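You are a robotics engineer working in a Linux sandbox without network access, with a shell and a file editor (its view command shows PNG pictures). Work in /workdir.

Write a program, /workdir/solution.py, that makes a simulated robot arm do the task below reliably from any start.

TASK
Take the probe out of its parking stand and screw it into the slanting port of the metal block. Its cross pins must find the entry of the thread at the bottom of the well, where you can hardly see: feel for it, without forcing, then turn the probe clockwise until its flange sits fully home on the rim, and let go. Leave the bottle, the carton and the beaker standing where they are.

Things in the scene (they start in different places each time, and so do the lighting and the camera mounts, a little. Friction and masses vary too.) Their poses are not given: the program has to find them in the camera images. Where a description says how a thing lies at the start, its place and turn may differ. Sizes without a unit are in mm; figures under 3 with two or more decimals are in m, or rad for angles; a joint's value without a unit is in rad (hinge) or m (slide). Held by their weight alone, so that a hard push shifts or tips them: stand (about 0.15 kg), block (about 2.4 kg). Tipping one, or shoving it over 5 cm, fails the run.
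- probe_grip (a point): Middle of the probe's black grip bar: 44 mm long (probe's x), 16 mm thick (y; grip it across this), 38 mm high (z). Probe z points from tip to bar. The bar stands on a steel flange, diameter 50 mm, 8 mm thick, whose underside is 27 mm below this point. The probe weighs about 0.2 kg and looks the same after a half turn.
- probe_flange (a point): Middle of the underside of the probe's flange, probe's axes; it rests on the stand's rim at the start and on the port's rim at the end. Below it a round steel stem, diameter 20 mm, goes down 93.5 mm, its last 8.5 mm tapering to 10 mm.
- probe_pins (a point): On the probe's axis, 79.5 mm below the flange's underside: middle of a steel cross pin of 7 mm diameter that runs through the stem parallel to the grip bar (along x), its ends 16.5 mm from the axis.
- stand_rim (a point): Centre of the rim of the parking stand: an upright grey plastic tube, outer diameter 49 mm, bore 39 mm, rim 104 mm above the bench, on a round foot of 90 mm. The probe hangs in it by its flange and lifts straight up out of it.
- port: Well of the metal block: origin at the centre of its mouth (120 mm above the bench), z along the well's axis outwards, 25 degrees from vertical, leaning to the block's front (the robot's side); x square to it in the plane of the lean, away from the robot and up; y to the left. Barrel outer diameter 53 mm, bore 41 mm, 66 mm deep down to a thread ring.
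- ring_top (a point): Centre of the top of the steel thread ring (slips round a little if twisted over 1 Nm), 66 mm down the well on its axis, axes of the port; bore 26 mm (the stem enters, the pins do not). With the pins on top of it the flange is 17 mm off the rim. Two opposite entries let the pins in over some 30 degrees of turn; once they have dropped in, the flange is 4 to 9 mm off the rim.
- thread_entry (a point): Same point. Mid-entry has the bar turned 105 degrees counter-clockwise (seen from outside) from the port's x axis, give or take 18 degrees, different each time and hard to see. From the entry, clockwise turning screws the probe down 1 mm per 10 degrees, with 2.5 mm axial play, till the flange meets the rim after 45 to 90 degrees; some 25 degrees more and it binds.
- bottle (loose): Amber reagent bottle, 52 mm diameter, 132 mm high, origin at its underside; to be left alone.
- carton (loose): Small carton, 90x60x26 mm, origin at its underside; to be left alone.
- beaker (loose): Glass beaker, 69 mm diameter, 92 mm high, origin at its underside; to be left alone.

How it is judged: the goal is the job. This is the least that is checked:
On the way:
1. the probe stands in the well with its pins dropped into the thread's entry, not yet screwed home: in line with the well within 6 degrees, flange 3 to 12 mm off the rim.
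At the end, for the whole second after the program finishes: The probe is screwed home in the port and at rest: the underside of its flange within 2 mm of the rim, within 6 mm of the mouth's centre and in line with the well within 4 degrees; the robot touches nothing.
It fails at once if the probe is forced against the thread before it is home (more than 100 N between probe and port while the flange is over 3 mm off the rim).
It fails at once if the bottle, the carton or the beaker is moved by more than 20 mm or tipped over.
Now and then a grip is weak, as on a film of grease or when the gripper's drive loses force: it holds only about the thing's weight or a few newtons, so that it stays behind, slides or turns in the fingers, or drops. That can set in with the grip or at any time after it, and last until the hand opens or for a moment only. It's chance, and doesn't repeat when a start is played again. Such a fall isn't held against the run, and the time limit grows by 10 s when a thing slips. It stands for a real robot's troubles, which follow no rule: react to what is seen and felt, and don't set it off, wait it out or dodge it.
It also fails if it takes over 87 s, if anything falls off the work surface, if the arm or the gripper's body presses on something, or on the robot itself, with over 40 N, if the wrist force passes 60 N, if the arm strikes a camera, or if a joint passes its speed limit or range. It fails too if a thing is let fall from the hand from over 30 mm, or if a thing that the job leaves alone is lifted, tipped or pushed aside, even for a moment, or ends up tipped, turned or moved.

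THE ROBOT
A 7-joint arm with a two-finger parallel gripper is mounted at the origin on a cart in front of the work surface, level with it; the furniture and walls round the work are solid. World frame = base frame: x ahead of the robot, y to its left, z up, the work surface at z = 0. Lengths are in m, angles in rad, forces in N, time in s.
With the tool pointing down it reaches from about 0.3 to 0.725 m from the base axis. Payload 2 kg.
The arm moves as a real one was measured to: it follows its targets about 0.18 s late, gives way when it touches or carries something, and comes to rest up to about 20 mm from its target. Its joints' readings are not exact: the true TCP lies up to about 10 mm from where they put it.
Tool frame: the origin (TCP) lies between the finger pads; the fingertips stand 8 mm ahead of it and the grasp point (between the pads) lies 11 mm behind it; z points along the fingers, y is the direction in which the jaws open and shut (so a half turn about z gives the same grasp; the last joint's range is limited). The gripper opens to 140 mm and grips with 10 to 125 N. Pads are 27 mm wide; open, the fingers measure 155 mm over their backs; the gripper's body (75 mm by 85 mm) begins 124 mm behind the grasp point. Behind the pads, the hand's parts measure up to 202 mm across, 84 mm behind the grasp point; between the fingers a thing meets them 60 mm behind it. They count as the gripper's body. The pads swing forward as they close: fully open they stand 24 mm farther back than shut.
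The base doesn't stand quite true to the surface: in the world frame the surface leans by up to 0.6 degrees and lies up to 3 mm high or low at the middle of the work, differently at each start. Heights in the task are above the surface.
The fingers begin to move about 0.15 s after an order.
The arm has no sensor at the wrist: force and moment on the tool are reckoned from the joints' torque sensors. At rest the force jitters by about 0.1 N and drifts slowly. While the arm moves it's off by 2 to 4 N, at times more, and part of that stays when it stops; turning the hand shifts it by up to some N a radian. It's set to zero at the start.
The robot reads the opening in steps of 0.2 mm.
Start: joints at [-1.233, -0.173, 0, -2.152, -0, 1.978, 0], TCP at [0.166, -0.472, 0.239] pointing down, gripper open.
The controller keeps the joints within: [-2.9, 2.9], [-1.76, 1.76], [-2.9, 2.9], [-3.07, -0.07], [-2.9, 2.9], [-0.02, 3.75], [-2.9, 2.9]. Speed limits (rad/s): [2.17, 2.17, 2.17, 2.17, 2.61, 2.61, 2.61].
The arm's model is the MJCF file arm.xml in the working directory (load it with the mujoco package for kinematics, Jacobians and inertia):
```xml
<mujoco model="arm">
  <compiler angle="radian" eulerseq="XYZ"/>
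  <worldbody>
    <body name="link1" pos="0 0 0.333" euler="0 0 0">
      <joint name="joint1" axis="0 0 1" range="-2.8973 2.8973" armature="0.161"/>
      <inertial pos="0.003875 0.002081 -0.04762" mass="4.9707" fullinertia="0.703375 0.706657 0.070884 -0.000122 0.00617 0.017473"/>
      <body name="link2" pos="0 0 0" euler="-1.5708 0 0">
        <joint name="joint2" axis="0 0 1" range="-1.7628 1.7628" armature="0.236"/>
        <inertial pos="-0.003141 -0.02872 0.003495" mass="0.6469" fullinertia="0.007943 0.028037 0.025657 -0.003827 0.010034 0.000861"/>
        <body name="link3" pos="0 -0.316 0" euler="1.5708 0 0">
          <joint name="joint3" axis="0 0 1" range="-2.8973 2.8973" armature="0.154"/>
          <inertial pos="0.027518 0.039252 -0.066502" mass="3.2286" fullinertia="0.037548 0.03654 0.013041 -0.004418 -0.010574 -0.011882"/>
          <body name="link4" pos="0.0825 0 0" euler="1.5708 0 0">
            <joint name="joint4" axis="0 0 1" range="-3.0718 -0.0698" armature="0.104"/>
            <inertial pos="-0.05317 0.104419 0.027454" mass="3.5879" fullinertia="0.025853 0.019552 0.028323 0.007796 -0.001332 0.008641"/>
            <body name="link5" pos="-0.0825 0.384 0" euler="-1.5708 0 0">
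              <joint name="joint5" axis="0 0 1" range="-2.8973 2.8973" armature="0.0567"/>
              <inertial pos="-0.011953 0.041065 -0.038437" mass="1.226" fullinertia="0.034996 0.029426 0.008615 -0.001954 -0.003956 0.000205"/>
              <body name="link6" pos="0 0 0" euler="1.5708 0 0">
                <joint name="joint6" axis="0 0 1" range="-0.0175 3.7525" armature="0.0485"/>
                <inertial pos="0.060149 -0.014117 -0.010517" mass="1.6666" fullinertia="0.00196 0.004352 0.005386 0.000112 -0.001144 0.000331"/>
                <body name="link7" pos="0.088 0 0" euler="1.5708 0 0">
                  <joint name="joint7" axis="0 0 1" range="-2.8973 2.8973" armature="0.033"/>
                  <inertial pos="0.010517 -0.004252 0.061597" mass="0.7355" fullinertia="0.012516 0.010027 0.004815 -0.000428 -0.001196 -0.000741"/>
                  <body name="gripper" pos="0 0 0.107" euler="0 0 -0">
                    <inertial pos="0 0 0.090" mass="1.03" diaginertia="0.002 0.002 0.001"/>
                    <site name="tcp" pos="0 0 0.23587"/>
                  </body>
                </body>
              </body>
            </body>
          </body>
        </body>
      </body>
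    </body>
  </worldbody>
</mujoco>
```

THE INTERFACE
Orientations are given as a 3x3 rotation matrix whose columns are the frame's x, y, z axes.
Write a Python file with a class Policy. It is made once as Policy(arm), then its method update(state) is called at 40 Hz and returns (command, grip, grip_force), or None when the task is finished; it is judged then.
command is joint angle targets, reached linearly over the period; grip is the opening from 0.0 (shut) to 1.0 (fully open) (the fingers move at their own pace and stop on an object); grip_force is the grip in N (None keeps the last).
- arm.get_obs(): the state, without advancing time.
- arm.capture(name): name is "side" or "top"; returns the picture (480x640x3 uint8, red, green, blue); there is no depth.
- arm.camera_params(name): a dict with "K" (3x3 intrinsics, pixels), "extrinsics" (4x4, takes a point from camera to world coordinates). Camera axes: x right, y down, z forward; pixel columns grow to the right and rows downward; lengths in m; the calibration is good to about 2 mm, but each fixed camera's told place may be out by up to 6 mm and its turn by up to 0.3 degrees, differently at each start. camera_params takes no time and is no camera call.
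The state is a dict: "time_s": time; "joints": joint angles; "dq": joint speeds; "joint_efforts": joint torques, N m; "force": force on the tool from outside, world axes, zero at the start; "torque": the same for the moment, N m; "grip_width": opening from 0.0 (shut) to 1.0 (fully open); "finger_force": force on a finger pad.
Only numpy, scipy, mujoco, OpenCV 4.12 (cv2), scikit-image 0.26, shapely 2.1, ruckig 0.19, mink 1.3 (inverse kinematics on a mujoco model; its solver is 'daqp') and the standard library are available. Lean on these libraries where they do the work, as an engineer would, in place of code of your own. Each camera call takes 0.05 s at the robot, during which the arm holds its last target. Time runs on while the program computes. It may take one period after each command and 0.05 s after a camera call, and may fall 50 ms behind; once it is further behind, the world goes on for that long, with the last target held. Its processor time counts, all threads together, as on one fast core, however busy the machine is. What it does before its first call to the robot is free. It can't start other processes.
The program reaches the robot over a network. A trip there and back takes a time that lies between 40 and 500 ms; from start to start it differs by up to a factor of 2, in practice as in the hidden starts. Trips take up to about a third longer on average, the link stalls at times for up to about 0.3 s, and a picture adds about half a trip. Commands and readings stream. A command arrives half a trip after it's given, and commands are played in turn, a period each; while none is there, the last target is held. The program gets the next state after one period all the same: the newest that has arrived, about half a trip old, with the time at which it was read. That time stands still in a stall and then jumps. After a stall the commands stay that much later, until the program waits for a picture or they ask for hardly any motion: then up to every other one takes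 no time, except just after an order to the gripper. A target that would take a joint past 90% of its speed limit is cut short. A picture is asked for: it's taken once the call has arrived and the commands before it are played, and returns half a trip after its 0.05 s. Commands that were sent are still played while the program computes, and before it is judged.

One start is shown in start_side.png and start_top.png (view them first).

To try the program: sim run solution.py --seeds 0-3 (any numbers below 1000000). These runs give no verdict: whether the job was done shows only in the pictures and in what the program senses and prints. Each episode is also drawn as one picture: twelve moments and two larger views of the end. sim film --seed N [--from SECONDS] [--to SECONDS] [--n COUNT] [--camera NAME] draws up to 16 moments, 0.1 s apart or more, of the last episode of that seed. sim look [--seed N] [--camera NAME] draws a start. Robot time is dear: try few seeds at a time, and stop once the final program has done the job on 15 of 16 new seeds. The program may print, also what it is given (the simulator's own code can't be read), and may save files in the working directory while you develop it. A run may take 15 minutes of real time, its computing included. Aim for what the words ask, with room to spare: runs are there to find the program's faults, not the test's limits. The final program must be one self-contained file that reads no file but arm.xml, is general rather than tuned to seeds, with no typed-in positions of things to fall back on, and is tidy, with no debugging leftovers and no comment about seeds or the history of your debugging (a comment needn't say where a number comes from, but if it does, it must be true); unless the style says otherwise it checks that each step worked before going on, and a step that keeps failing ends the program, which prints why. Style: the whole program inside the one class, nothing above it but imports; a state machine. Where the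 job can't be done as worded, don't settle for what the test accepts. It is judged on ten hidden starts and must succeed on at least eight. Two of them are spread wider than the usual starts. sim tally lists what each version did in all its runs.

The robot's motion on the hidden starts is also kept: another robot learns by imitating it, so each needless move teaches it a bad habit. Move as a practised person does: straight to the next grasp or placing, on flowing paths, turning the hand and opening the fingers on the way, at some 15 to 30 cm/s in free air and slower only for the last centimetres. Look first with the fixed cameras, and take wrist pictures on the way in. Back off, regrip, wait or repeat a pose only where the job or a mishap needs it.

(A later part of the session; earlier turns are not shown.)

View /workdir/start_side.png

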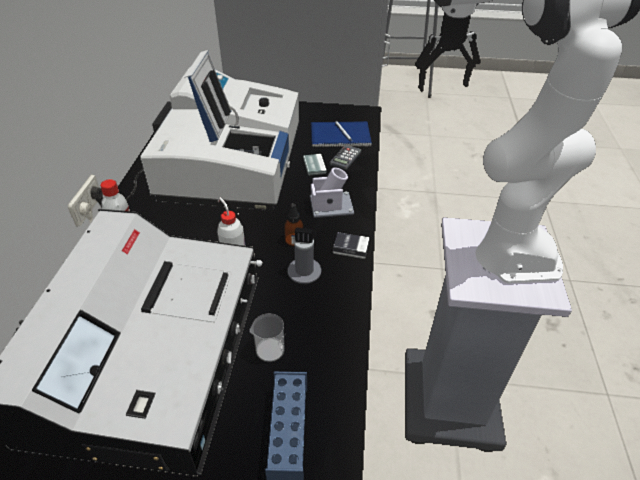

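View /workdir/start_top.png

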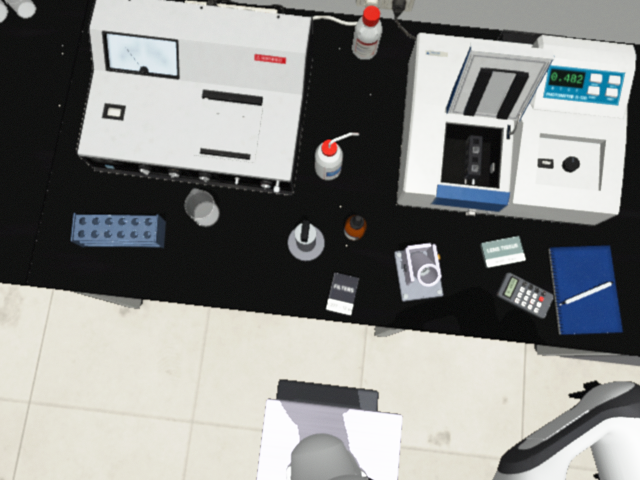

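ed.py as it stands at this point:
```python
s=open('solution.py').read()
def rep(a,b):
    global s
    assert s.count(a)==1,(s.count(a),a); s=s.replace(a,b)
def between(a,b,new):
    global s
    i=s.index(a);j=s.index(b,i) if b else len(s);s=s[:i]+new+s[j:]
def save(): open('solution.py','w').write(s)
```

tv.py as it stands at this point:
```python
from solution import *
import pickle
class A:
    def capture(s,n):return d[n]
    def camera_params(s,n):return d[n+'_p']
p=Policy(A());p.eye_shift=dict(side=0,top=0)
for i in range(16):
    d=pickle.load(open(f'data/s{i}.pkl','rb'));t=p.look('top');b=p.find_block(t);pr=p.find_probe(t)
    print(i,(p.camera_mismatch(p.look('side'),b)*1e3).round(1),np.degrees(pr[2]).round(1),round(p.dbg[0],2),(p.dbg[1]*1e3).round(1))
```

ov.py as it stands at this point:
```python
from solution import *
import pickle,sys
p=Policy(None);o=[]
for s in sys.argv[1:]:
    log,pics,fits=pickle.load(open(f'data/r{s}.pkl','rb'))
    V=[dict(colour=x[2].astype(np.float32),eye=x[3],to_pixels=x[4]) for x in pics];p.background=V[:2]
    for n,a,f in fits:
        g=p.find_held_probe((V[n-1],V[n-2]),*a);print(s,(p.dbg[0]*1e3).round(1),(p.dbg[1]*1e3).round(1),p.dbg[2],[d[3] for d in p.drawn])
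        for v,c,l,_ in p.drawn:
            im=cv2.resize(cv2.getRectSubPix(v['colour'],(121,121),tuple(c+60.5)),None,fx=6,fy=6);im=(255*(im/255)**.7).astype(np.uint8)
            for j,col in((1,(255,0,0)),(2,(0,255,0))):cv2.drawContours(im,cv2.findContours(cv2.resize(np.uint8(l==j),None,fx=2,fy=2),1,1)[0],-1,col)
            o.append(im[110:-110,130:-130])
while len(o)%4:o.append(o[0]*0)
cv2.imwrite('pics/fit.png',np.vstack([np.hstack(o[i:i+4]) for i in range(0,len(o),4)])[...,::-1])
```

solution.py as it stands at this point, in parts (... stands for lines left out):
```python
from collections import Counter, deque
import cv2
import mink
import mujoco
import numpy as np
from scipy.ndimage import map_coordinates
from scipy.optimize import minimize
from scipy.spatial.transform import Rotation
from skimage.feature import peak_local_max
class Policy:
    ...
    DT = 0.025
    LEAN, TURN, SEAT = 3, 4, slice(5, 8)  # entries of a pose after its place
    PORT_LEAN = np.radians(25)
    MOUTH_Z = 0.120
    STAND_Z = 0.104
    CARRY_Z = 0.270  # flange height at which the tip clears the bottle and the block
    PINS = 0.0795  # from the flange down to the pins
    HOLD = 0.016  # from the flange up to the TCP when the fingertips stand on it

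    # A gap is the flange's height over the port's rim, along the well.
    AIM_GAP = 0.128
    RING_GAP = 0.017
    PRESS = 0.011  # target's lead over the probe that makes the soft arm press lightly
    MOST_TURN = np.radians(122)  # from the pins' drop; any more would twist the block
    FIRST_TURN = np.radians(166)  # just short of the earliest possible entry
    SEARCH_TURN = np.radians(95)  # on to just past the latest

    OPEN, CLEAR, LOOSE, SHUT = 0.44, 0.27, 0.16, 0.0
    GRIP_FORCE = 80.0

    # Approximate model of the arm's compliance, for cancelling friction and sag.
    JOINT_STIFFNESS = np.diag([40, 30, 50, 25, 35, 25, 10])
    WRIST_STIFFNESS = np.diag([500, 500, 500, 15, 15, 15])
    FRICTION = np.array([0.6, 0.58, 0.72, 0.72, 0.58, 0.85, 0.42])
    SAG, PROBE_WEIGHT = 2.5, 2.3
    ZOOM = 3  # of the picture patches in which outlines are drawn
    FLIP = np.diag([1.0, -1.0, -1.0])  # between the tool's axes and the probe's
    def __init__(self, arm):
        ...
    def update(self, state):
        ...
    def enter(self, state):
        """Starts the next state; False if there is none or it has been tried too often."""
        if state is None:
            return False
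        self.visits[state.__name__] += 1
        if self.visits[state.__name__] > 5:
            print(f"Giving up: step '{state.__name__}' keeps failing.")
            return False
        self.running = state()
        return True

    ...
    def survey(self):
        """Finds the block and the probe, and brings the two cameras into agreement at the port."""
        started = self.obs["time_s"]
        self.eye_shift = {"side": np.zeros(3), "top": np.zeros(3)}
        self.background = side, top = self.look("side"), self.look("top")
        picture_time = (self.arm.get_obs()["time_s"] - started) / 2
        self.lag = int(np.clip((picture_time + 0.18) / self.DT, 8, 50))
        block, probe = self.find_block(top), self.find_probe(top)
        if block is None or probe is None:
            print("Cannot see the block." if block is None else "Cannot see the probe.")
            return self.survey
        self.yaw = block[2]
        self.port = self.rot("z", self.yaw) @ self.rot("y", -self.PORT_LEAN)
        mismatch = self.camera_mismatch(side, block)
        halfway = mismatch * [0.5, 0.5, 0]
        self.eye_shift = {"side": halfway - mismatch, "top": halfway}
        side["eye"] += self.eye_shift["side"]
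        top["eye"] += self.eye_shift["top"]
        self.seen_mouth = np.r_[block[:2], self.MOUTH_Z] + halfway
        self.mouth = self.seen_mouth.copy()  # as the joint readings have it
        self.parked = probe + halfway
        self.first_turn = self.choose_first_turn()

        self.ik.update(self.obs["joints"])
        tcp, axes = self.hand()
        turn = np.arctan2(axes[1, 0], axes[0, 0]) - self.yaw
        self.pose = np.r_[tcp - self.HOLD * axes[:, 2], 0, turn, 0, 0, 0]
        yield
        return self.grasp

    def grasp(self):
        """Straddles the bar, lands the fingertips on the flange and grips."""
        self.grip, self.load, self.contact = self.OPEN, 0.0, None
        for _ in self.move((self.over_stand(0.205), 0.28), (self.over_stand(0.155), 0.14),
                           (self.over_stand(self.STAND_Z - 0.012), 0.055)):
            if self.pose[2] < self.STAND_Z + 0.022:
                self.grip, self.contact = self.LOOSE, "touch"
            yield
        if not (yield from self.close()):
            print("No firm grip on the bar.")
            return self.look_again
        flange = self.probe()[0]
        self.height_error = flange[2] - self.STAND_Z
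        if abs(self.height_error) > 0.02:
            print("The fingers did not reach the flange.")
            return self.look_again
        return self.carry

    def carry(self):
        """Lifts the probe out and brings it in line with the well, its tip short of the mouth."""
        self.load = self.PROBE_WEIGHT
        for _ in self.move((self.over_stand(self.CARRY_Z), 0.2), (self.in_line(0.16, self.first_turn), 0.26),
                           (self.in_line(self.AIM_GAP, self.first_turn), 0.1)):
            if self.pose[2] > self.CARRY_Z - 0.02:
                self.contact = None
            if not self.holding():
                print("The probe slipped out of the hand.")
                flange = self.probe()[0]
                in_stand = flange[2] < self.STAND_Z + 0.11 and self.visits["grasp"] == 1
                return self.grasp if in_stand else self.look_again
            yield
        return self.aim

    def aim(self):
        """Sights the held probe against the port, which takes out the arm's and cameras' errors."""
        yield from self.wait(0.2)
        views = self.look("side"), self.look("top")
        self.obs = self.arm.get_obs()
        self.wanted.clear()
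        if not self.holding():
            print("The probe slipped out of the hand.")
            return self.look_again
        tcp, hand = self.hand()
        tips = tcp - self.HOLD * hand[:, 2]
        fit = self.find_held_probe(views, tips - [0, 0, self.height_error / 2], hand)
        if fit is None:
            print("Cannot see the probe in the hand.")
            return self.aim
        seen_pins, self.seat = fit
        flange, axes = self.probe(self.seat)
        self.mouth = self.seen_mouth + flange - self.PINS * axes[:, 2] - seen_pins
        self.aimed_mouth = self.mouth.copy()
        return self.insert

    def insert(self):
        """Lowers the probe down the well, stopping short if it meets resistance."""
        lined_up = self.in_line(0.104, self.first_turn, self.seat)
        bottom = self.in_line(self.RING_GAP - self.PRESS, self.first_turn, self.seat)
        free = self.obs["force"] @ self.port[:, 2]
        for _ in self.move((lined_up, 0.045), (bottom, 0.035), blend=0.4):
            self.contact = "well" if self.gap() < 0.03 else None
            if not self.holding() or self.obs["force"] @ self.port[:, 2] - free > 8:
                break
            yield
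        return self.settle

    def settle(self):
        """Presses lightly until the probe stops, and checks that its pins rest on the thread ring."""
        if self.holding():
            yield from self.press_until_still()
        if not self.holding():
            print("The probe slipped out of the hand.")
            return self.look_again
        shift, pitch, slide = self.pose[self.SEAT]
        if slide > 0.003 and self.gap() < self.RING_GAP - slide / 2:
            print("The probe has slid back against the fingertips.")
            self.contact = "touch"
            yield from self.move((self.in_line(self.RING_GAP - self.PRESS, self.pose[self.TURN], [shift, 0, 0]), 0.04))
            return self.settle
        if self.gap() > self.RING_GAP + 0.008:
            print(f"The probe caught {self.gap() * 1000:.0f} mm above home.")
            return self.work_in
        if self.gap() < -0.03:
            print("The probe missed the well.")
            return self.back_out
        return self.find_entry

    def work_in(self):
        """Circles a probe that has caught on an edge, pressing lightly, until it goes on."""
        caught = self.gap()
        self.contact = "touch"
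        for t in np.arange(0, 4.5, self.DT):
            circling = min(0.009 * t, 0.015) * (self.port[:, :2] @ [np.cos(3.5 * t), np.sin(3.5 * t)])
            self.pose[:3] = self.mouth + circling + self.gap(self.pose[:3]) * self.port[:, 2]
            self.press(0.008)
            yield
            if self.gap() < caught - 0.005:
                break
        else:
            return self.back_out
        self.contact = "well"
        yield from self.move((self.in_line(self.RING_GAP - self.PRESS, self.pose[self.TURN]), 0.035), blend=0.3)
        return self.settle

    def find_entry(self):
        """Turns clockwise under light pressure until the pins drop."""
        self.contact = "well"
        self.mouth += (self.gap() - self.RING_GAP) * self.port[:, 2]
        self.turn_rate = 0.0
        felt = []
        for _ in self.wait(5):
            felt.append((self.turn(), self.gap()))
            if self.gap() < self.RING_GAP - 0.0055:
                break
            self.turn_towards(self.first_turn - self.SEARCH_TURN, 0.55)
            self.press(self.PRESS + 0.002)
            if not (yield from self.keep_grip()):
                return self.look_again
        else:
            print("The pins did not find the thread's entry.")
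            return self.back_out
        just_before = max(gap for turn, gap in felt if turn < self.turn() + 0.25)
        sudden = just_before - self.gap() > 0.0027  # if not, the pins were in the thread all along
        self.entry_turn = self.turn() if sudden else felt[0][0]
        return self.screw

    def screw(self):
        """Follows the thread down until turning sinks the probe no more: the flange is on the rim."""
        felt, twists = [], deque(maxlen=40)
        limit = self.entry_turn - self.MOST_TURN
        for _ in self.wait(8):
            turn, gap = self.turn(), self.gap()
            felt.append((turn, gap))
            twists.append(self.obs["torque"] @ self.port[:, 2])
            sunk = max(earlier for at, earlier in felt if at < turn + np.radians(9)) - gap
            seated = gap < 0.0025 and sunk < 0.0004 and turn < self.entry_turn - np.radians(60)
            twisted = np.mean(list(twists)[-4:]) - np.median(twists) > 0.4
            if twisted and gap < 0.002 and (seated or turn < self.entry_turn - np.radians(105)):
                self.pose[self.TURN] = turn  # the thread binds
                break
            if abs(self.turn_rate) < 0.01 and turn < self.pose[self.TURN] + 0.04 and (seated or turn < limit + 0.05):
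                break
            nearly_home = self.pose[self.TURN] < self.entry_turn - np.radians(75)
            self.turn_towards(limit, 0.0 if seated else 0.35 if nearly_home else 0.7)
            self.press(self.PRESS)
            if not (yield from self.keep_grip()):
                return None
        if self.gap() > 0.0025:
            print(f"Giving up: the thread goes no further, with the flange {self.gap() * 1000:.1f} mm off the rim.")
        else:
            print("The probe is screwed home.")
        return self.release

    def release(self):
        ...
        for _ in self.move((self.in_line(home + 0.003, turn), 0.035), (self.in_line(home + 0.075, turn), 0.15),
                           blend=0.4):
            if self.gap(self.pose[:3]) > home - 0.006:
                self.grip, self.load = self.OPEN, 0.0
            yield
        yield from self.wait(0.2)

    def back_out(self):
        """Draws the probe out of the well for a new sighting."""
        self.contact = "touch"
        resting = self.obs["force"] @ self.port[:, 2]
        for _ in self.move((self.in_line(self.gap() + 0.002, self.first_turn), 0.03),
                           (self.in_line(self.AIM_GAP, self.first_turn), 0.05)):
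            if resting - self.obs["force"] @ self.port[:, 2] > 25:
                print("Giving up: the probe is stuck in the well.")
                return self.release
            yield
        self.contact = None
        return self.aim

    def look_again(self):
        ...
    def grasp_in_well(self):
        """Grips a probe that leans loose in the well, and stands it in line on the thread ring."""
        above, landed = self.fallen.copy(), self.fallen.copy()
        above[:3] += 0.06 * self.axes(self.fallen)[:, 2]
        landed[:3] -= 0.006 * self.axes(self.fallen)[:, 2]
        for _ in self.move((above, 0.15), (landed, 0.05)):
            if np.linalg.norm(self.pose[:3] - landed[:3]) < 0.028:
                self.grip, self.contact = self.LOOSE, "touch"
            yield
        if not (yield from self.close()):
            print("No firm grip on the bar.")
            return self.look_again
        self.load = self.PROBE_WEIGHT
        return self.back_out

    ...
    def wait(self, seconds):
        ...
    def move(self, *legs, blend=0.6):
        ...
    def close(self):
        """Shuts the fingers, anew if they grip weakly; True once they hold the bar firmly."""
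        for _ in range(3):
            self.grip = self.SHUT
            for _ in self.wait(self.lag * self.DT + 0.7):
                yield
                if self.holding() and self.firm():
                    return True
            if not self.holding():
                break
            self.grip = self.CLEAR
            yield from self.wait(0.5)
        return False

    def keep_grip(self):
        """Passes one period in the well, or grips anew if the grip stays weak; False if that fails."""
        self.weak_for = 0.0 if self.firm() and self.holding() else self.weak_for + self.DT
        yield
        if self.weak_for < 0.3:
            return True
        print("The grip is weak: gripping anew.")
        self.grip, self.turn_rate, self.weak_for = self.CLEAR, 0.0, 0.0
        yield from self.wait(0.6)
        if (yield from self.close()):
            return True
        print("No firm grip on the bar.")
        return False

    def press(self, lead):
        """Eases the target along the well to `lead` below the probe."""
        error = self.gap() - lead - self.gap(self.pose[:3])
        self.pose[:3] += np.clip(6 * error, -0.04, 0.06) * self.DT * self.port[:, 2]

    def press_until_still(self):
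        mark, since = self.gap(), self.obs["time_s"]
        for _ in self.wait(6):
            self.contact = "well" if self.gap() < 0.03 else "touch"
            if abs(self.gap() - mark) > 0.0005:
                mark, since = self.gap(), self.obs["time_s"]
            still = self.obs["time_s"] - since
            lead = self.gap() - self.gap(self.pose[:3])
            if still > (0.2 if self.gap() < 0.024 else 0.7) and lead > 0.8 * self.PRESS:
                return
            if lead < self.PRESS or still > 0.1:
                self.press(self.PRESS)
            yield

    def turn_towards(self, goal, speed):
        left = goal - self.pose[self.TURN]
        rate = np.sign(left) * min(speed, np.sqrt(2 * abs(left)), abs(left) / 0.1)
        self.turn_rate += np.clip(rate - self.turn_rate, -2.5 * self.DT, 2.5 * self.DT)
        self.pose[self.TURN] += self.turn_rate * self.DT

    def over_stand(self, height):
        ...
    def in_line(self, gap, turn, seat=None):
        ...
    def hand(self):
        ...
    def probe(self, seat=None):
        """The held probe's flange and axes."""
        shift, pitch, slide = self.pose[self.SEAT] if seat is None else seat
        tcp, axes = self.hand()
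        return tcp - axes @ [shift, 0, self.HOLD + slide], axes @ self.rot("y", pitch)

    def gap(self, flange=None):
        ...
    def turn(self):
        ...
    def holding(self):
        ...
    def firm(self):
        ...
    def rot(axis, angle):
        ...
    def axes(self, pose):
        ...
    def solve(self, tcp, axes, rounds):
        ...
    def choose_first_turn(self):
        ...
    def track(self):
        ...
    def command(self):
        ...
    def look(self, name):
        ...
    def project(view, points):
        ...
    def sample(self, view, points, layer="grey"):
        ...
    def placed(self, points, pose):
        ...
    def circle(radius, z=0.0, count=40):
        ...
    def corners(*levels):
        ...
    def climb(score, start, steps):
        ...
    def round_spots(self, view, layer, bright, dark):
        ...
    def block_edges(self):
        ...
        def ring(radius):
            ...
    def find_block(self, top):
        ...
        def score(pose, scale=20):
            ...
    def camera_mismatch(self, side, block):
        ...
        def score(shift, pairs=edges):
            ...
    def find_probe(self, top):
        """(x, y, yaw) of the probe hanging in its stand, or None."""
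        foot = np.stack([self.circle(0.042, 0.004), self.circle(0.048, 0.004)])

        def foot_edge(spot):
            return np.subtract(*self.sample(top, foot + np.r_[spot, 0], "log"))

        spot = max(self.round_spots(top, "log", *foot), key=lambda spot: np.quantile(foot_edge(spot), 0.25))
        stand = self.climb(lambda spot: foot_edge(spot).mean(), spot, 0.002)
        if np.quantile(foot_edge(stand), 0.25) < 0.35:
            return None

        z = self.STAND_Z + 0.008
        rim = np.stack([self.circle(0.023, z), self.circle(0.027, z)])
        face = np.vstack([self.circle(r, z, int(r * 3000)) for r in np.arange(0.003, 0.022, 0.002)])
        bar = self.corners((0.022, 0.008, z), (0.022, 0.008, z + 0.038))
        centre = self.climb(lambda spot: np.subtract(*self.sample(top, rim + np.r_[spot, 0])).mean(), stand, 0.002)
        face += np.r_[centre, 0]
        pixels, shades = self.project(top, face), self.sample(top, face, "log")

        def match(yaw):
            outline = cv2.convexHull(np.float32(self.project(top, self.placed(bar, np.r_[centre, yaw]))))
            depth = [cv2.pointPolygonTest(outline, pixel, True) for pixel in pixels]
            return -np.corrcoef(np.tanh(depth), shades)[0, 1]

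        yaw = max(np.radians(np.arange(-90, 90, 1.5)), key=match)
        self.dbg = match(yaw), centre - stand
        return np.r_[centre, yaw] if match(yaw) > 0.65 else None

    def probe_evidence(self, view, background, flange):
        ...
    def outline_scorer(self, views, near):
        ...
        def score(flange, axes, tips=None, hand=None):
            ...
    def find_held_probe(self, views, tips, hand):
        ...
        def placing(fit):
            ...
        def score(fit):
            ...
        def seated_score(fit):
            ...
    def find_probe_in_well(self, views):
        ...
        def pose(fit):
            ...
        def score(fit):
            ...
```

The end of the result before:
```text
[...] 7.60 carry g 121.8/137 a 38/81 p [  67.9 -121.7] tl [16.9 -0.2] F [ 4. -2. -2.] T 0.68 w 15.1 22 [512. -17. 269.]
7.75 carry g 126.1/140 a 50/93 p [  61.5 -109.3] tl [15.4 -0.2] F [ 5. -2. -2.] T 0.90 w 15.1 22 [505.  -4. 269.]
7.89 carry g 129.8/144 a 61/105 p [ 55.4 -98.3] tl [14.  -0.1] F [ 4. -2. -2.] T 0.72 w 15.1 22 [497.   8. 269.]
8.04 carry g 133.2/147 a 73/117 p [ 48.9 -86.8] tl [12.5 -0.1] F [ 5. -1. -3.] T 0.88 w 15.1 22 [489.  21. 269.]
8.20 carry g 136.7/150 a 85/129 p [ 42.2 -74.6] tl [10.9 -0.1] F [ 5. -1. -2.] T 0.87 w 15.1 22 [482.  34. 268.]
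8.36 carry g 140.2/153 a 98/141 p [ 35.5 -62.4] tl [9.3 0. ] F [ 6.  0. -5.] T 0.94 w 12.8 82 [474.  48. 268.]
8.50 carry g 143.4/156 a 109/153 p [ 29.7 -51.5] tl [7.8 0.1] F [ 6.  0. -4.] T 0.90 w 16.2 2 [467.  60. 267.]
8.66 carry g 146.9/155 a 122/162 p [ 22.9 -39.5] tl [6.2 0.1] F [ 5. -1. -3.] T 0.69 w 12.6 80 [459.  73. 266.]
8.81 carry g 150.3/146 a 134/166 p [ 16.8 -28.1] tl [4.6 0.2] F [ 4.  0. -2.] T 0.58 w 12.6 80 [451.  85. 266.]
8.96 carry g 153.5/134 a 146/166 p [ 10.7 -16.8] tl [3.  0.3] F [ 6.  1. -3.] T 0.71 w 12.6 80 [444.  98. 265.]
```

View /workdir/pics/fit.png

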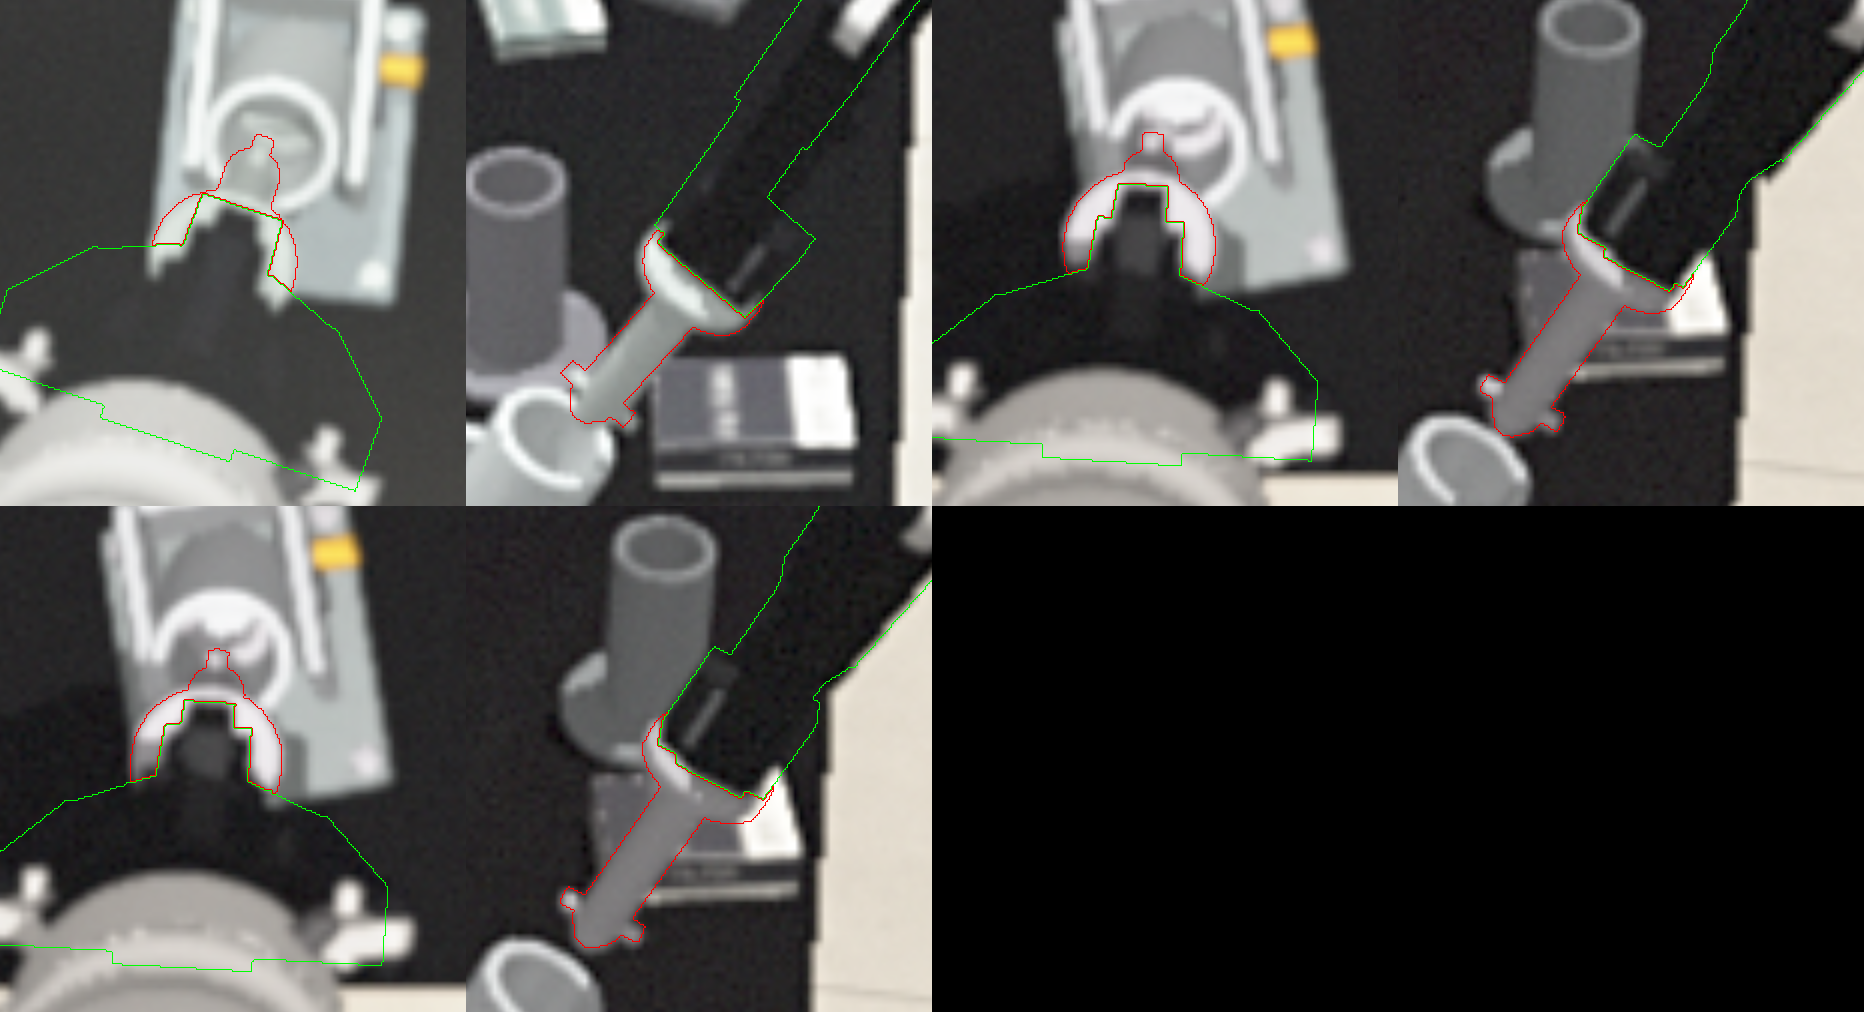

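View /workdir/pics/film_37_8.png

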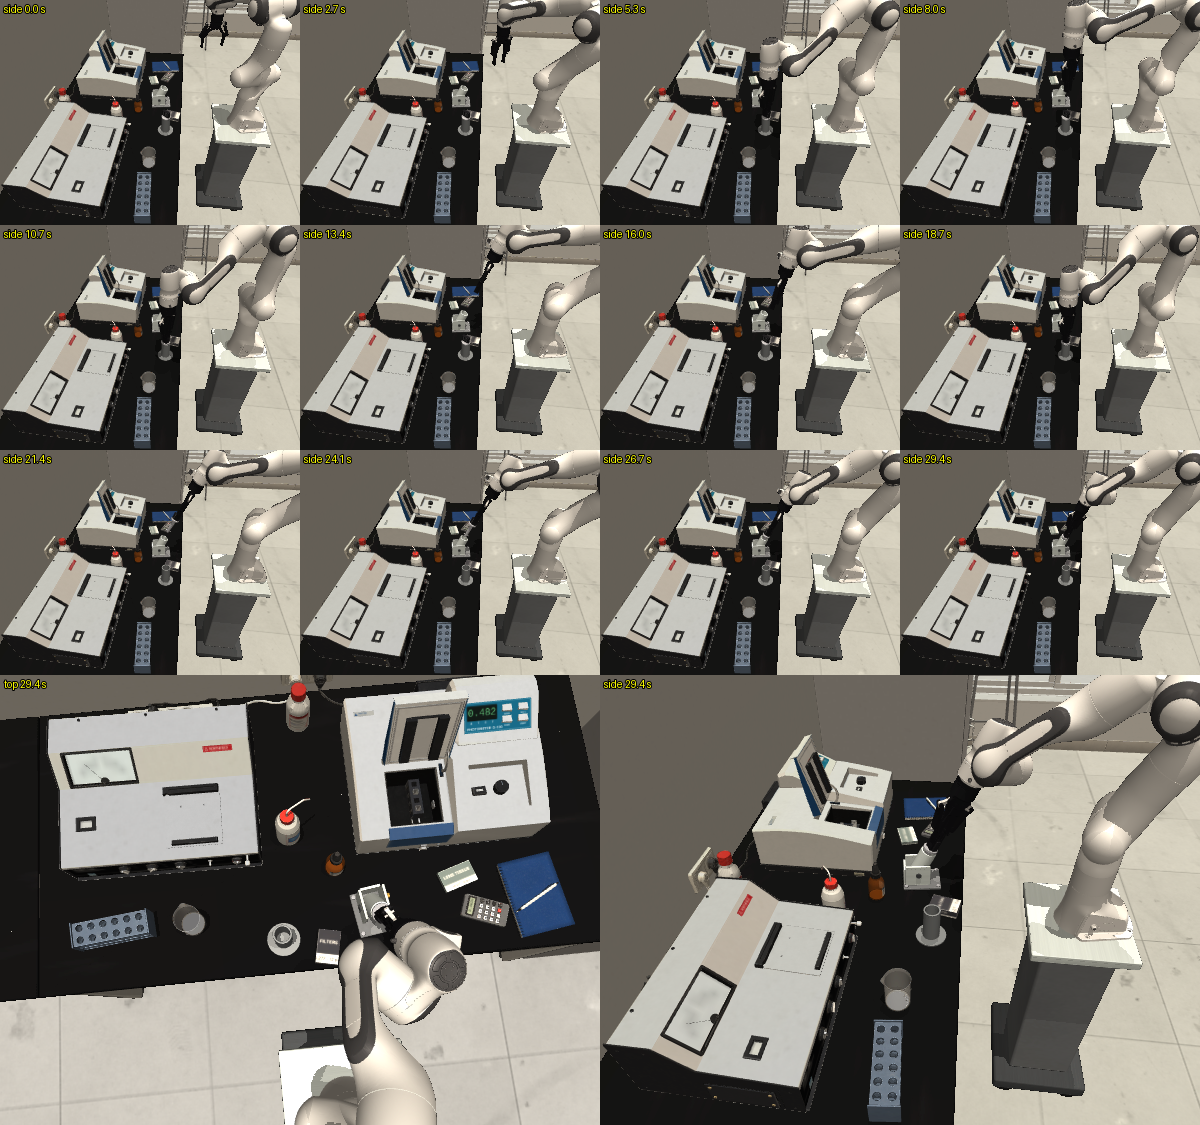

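```bash
cd /workdir; sed -i 's/(V\[n-1\],V\[n-2\])/(V[n-2],V[n-1])/' ov.py; python - <<'E'
from ed import *
rep('started = self.obs["time_s"]','started = self.arm.get_obs()["time_s"]')
rep('''                flange = self.probe()[0]
                in_stand = flange[2] < self.STAND_Z + 0.11 and self.visits["grasp"] == 1
                return self.grasp if in_stand else self.look_again
''','''                in_stand = self.probe()[0][2] < self.STAND_Z + 0.11
                return self.grasp if in_stand and self.visits["grasp"] < 3 else self.look_again
            if not self.firm() and self.pose[2] < self.STAND_Z + 0.06:
                print("The grip is weak: gripping anew.")
                return self.regrip_in_stand
''')
rep('''    def back_out(self):''','''    def regrip_in_stand(self):
        """Sets the probe back on the stand's rim and grips it anew."""
        yield from self.move((self.over_stand(self.STAND_Z + self.height_error - 0.01), 0.1), blend=0.4)
        self.grip = self.CLEAR
        yield from self.wait(0.5)
        return self.carry if (yield from self.close()) else self.look_again

    def back_out(self):''')
rep('''        if not (yield from self.close()):
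            print("No firm grip on the bar.")
            return self.look_again
        flange = self.probe()[0]
        self.height_error = flange[2] - self.STAND_Z''','''        if not (yield from self.close()):
            return self.look_again
        self.height_error = self.probe()[0][2] - self.STAND_Z''')
rep('''            print("No firm grip on the bar.")
            return self.look_again
        self.load''','''            return self.look_again
        self.load''')
rep('''        if (yield from self.close()):
            return True
        print("No firm grip on the bar.")
        return False
''','''        return (yield from self.close())
''')
rep('''            yield from self.wait(0.5)
        return False''','''            yield from self.wait(0.5)
        print("No firm grip on the bar.")
        return False''')
between("    def insert(self)","    def settle",'''    def insert(self):
        """Lowers the probe down the well, stopping short if it meets resistance."""
        legs = [(self.in_line(self.RING_GAP - self.PRESS, self.first_turn, self.seat), 0.038)]
        if self.gap(self.pose[:3]) > 0.09:  # still outside: line up on the way
            legs.insert(0, (self.in_line(0.106, self.first_turn, self.seat), 0.05))
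        free = self.obs["force"] @ self.port[:, 2]
        for _ in self.move(*legs, blend=0.4):
            if self.gap() < 0.03:
                self.contact = "well"
            if not self.holding() or self.obs["force"] @ self.port[:, 2] - free > 8:
                break
            yield
        return self.settle

''')
between("        if self.holding():\n            yield from self.press_until","        shift, pitch, slide = self.pose[self.SEAT]\n        if slide",'''        start = mark = self.gap()
        since = self.obs["time_s"]
        for _ in self.wait(6):
            if not self.holding():
                print("The probe slipped out of the hand.")
                return self.look_again
            gap = self.gap()
            self.contact = "well" if gap < 0.03 else "touch"
            if 0.045 < gap < start - 0.006:  # it only grazed the mouth
                return self.insert
            if abs(gap - mark) > 0.0005:
                mark, since = gap, self.obs["time_s"]
            still, lead = self.obs["time_s"] - since, gap - self.gap(self.pose[:3])
            if still > (0.2 if gap < 0.024 else 0.7) and lead > 0.8 * self.PRESS:
                break
            if lead < self.PRESS or still > 0.1:
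                self.press(self.PRESS)
            yield
''')
rep('''            yield from self.move((self.in_line(self.RING_GAP - self.PRESS, self.pose[self.TURN], [shift, 0, 0]), 0.04))
            return self.settle''','''            self.seat = np.array([shift, 0, 0])
            return self.insert''')
rep('''            self.contact = "touch"
            self.seat =''','''            self.seat =''')
rep("        shift, pitch, slide = self.pose[self.SEAT]\n        if slide","        shift, _, slide = self.seat\n        if slide")
between("            if self.gap() < caught - 0.005:","    def find_entry",'''            if self.gap() < caught - 0.005:
                self.contact = "well"
                return self.insert
        return self.back_out

''')
between("    def press_until_still","    def turn_towards","")
rep("self.visits[state.__name__] > 5","self.visits[state.__name__] > 6")
rep("        limit = self.entry_turn - self.MOST_TURN\n        for _ in self.wait(8):","        for _ in self.wait(9):")
rep('''            seated = gap''','''            if sunk > 0.004 and turn < self.entry_turn - np.radians(15):
                self.entry_turn = turn  # the first drop was the probe sliding in the fingers
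            limit = self.entry_turn - self.MOST_TURN
            seated = gap''')
rep('''            if sunk > 0.004 and turn < self.entry_turn - np.radians(15):''','''            if sunk > 0.004 and self.first_turn - self.SEARCH_TURN < turn < self.entry_turn - np.radians(15):''')
rep("SEARCH_TURN = np.radians(95)","SEARCH_TURN = np.radians(90)")
rep('self.sample(top, face, "log")\n','self.sample(top, face, "log")\n        shades = np.minimum(shades, np.quantile(shades, 0.75))  # evens out shadows on the flange\n')
save()
E
python tv.py | awk '{print $1,$0}' | cut -c1-70; cat > ext.py <<'E'
from solution import *
import pickle
p=Policy(None)
for s in(14,13,15,0,5,6,7,8,9,10,11,12):
    x=pickle.load(open(f'data/r{s}.pkl','rb'))[1][-1];g=x[2].astype(np.float32).mean(2);p.dbg=None
    print('empty',p.find_probe(dict(grey=g,log=np.log(g+15),eye=x[3],to_pixels=x[4])),p.dbg)
for x,y,yaw in[(.40,.1,0),(.39,0,10),(.42,0,0),(.39,-.12,-20),(.42,-.25,25),(.42,.3,-25),(.45,.2,30),(.5,-.15,-16),(.5,-.15,-13),(.6,.3,0),(.62,-.25,10),(.45,.08,14),(.45,.08,10)]:
    p=Policy(None);p.lag=6;p.yaw=np.radians(yaw);p.port=p.rot('z',p.yaw)@p.rot('y',-p.PORT_LEAN);p.mouth=np.array([x,y,.12]);p.first_turn=p.choose_first_turn()
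    p.parked=np.array([.5,-.2 if y>0 else .25,-.9]);q=np.array([-1.233,-.173,0,-2.152,0,1.978,0]);p.obs=dict(joints=q);p.ik.update(q)
    t,a=p.hand();p.pose=np.r_[t-.016*a[:,2],0,np.arctan2(a[1,0],a[0,0])-p.yaw,0,0,0];p.contact='touch';Q=[];E=[];f=p.first_turn
    for legs in([(p.over_stand(.2),.28),(p.over_stand(.1),.1)],[(p.over_stand(.27),.2),(p.in_line(.16,f),.26),(p.in_line(.128,f),.1)],[(p.in_line(.006,f),.04)],[(p.in_line(-.01,f-2.85),.004)]):
        E.append([])
        for _ in p.move(*legs):
            p.command();p.obs=dict(joints=p.ik.q);Q.append(p.ik.q);fl,A=p.probe();E[-1].append([np.linalg.norm(fl-p.pose[:3])*1e3,np.degrees(Rotation.from_matrix(A.T@p.axes(p.pose)).magnitude())])
    Q=np.array(Q);print(x,y,yaw,round(f,1),'min',Q.min(0).round(2),'max',Q.max(0).round(2),'v',(abs(np.diff(Q,axis=0)).max(0)*40).round(1)[[0,2,6]],[np.max(e,0).round(1).tolist() for e in E[1:]])
E
python ext.py
```

```text
0 0 [-5.5  4.2 -6.7] 39.0 0.93 [ 0.  -1.2]
1 1 [ 3.6 -4.   4.5] -34.5 0.96 [ 1.1 -0.2]
2 2 [ 4.5  6.7 -8.5] 15.0 0.73 [-0.8 -0.7]
3 3 [ 1.1  2.1 -1.8] 1.5 0.92 [-1.7  0. ]
4 4 [ 8.9  1.1 -0.3] 1.5 0.95 [0.9 0.2]
5 5 [ 1.9  1.1 -0.8] -21.0 0.88 [ 0.  -0.5]
6 6 [-0.7  1.2 -1.7] -31.5 0.94 [-0.2 -0. ]
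7 7 [-0.6 -0.4  0.3] -36.0 0.96 [-1.2 -0.7]
8 8 [-0.7 -4.   5.4] -33.0 0.95 [0.3 0.3]
9 9 [-4.1  6.7 -7.2] -28.5 0.94 [0.3 0.4]
10 10 [ 1.5  3.3 -4.5] 15.0 0.96 [ 0.3 -0.6]
11 11 [19.4  1.5 -0. ] 4.5 0.93 [-0.3  0.6]
12 12 [ 2.5 -1.1  1.9] -42.0 0.95 [-0.7  0.4]
13 13 [-7.9 -2.2  1.2] -28.5 0.97 [-0.2 -0.1]
14 14 [ 6.9 -1.7  2.3] 21.0 0.93 [-0.8  0.8]
15 15 [-3.3  2.7 -4. ] 4.5 0.96 [-0.6 -0.7]
empty None (np.float64(0.5617850765843926), array([-0.00159981,  0.00122302]))
empty [ 0.5353213  -0.08029212  0.91629786] (np.float64(0.7176698632200945), array([-0.00265367,  0.00072708]))
empty None (np.float64(0.6445225749397818), array([-7.91189671e-05, -2.23332262e-03]))
empty None (np.float64(0.4754954984909212), array([-0.00200601, -0.00248299]))
empty None (np.float64(0.6007155343556908), array([-0.00159037,  0.00108591]))
empty [ 0.48718996  0.16255943 -1.17809725] (np.float64(0.6778298556047023), array([-0.0001898 , -0.00052181]))
empty [ 0.50977686 -0.18776611  0.57595865] (np.float64(0.6816436064806973), array([-0.00258731,  0.00051606]))
empty None (np.float64(0.6159023573606878), array([0.00166233, 0.00052941]))
empty [ 0.48583178 -0.1082307   0.9424778 ] (np.float64(0.6608758922949599), array([-0.0016106,  0.0017317]))
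empty [ 0.5151131   0.25027403 -1.04719755] (np.float64(0.7188557720564785), array([-0.0011993 , -0.00281162]))
empty [ 0.48010529  0.1597132  -1.17809725] (np.float64(0.6577076359543325), array([-0.00101809,  0.00030224]))
empty None (np.float64(0.5437297924394647), array([-0.00255966,  0.00173323]))
0.4 0.1 0 2.9 min [-1.23 -1.19 -0.46 -3.01 -0.85  1.88 -2.26] max [ 0.68  0.07  0.07 -1.97  0.03  2.69  0.85] v [0.6 0.4 1.3] [[0.0, 0.0], [0.1, 0.0], [0.2, 0.0]]
0.39 0 10 -0.2 min [-1.23 -1.49 -0.17 -3.01 -0.13  1.79 -0.87] max [ 0.47  0.12  1.06 -1.91  1.43  2.25  1.98] v [1.1 1.  1.2] [[0.0, 0.0], [0.5, 0.0], [0.6, 0.0]]
0.42 0 0 2.9 min [-1.23 -1.26 -0.62 -3.01 -0.84  1.87 -2.72] max [ 0.47  0.12  0.14 -1.89  0.09  2.76  1.36] v [0.7 0.5 1.4] [[0.0, 0.0], [0.2, 0.0], [0.2, 0.0]]
0.39 -0.12 -20 2.9 min [-1.23 -1.35 -0.79 -3.01 -1.08  1.87 -2.59] max [ 0.47  0.12  0.14 -1.9   0.09  2.58  1.36] v [0.7 0.5 1.6] [[0.0, 0.0], [0.2, 0.0], [0.3, 0.0]]
0.42 -0.25 25 -0.2 min [-1.23 -0.69 -0.28 -2.6  -0.    1.88 -1.4 ] max [ 0.47  0.12  0.14 -1.91  0.66  2.44  1.43] v [0.9 0.6 1.5] [[0.0, 0.0], [0.0, 0.0], [0.0, 0.0]]
0.42 0.3 -25 2.9 min [-1.23 -0.6  -0.02 -2.49 -0.63  1.88 -1.25] max [ 1.01  0.07  0.07 -1.97  0.02  2.4   1.67] v [0.7 0.2 1. ] [[0.0, 0.0], [0.0, 0.0], [0.0, 0.0]]
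0.45 0.2 30 -0.2 min [-1.23 -0.88 -0.   -2.86 -0.    1.88 -0.05] max [ 0.42  0.07  0.16 -1.98  0.37  2.92  2.7 ] v [0.6 0.1 0.7] [[0.0, 0.0], [0.0, 0.0], [0.0, 0.0]]
0.5 -0.15 -16 2.9 min [-1.23 -0.82 -0.36 -2.78 -0.42  1.87 -2.84] max [ 0.47  0.12  0.14 -1.89  0.09  2.94  1.36] v [0.7 0.4 1.6] [[0.0, 0.0], [0.0, 0.0], [0.0, 0.0]]
0.5 -0.15 -13 -0.2 min [-1.23 -0.77 -0.12 -2.78 -0.15  1.88  0.  ] max [ 0.47  0.12  0.14 -1.91  0.24  2.93  2.84] v [0.7 0.2 1. ] [[0.0, 0.0], [0.0, 0.0], [0.0, 0.0]]
0.6 0.3 0 2.9 min [-1.23 -0.36 -0.02 -2.32 -0.5   1.88 -2.05] max [ 0.63  0.18  0.07 -1.96  0.03  2.7   0.89] v [0.6 0.1 1.1] [[0.0, 0.0], [0.0, 0.0], [0.0, 0.0]]
0.62 -0.25 10 -0.2 min [-1.23 -0.66 -0.12 -2.6  -0.02  1.88 -0.81] max [ 0.47  0.19  0.14 -1.9   0.56  2.64  2.02] v [0.7 0.3 1.2] [[0.0, 0.0], [0.0, 0.0], [0.0, 0.0]]
0.45 0.08 14 -0.2 min [-1.23 -1.02 -0.   -2.96 -0.    1.9   0.  ] max [ 0.17  0.07  0.19 -1.98  0.38  2.9   2.75] v [0.6 0.1 0.7] [[0.0, 0.0], [0.0, 0.0], [0.0, 0.0]]
0.45 0.08 10 2.9 min [-1.23 -1.05 -0.18 -2.96 -0.24  1.88 -2.75] max [ 0.36  0.07  0.07 -1.96  0.05  2.92  0.52] v [0.6 0.1 1.3] [[0.0, 0.0], [0.0, 0.0], [0.0, 0.0]]
```

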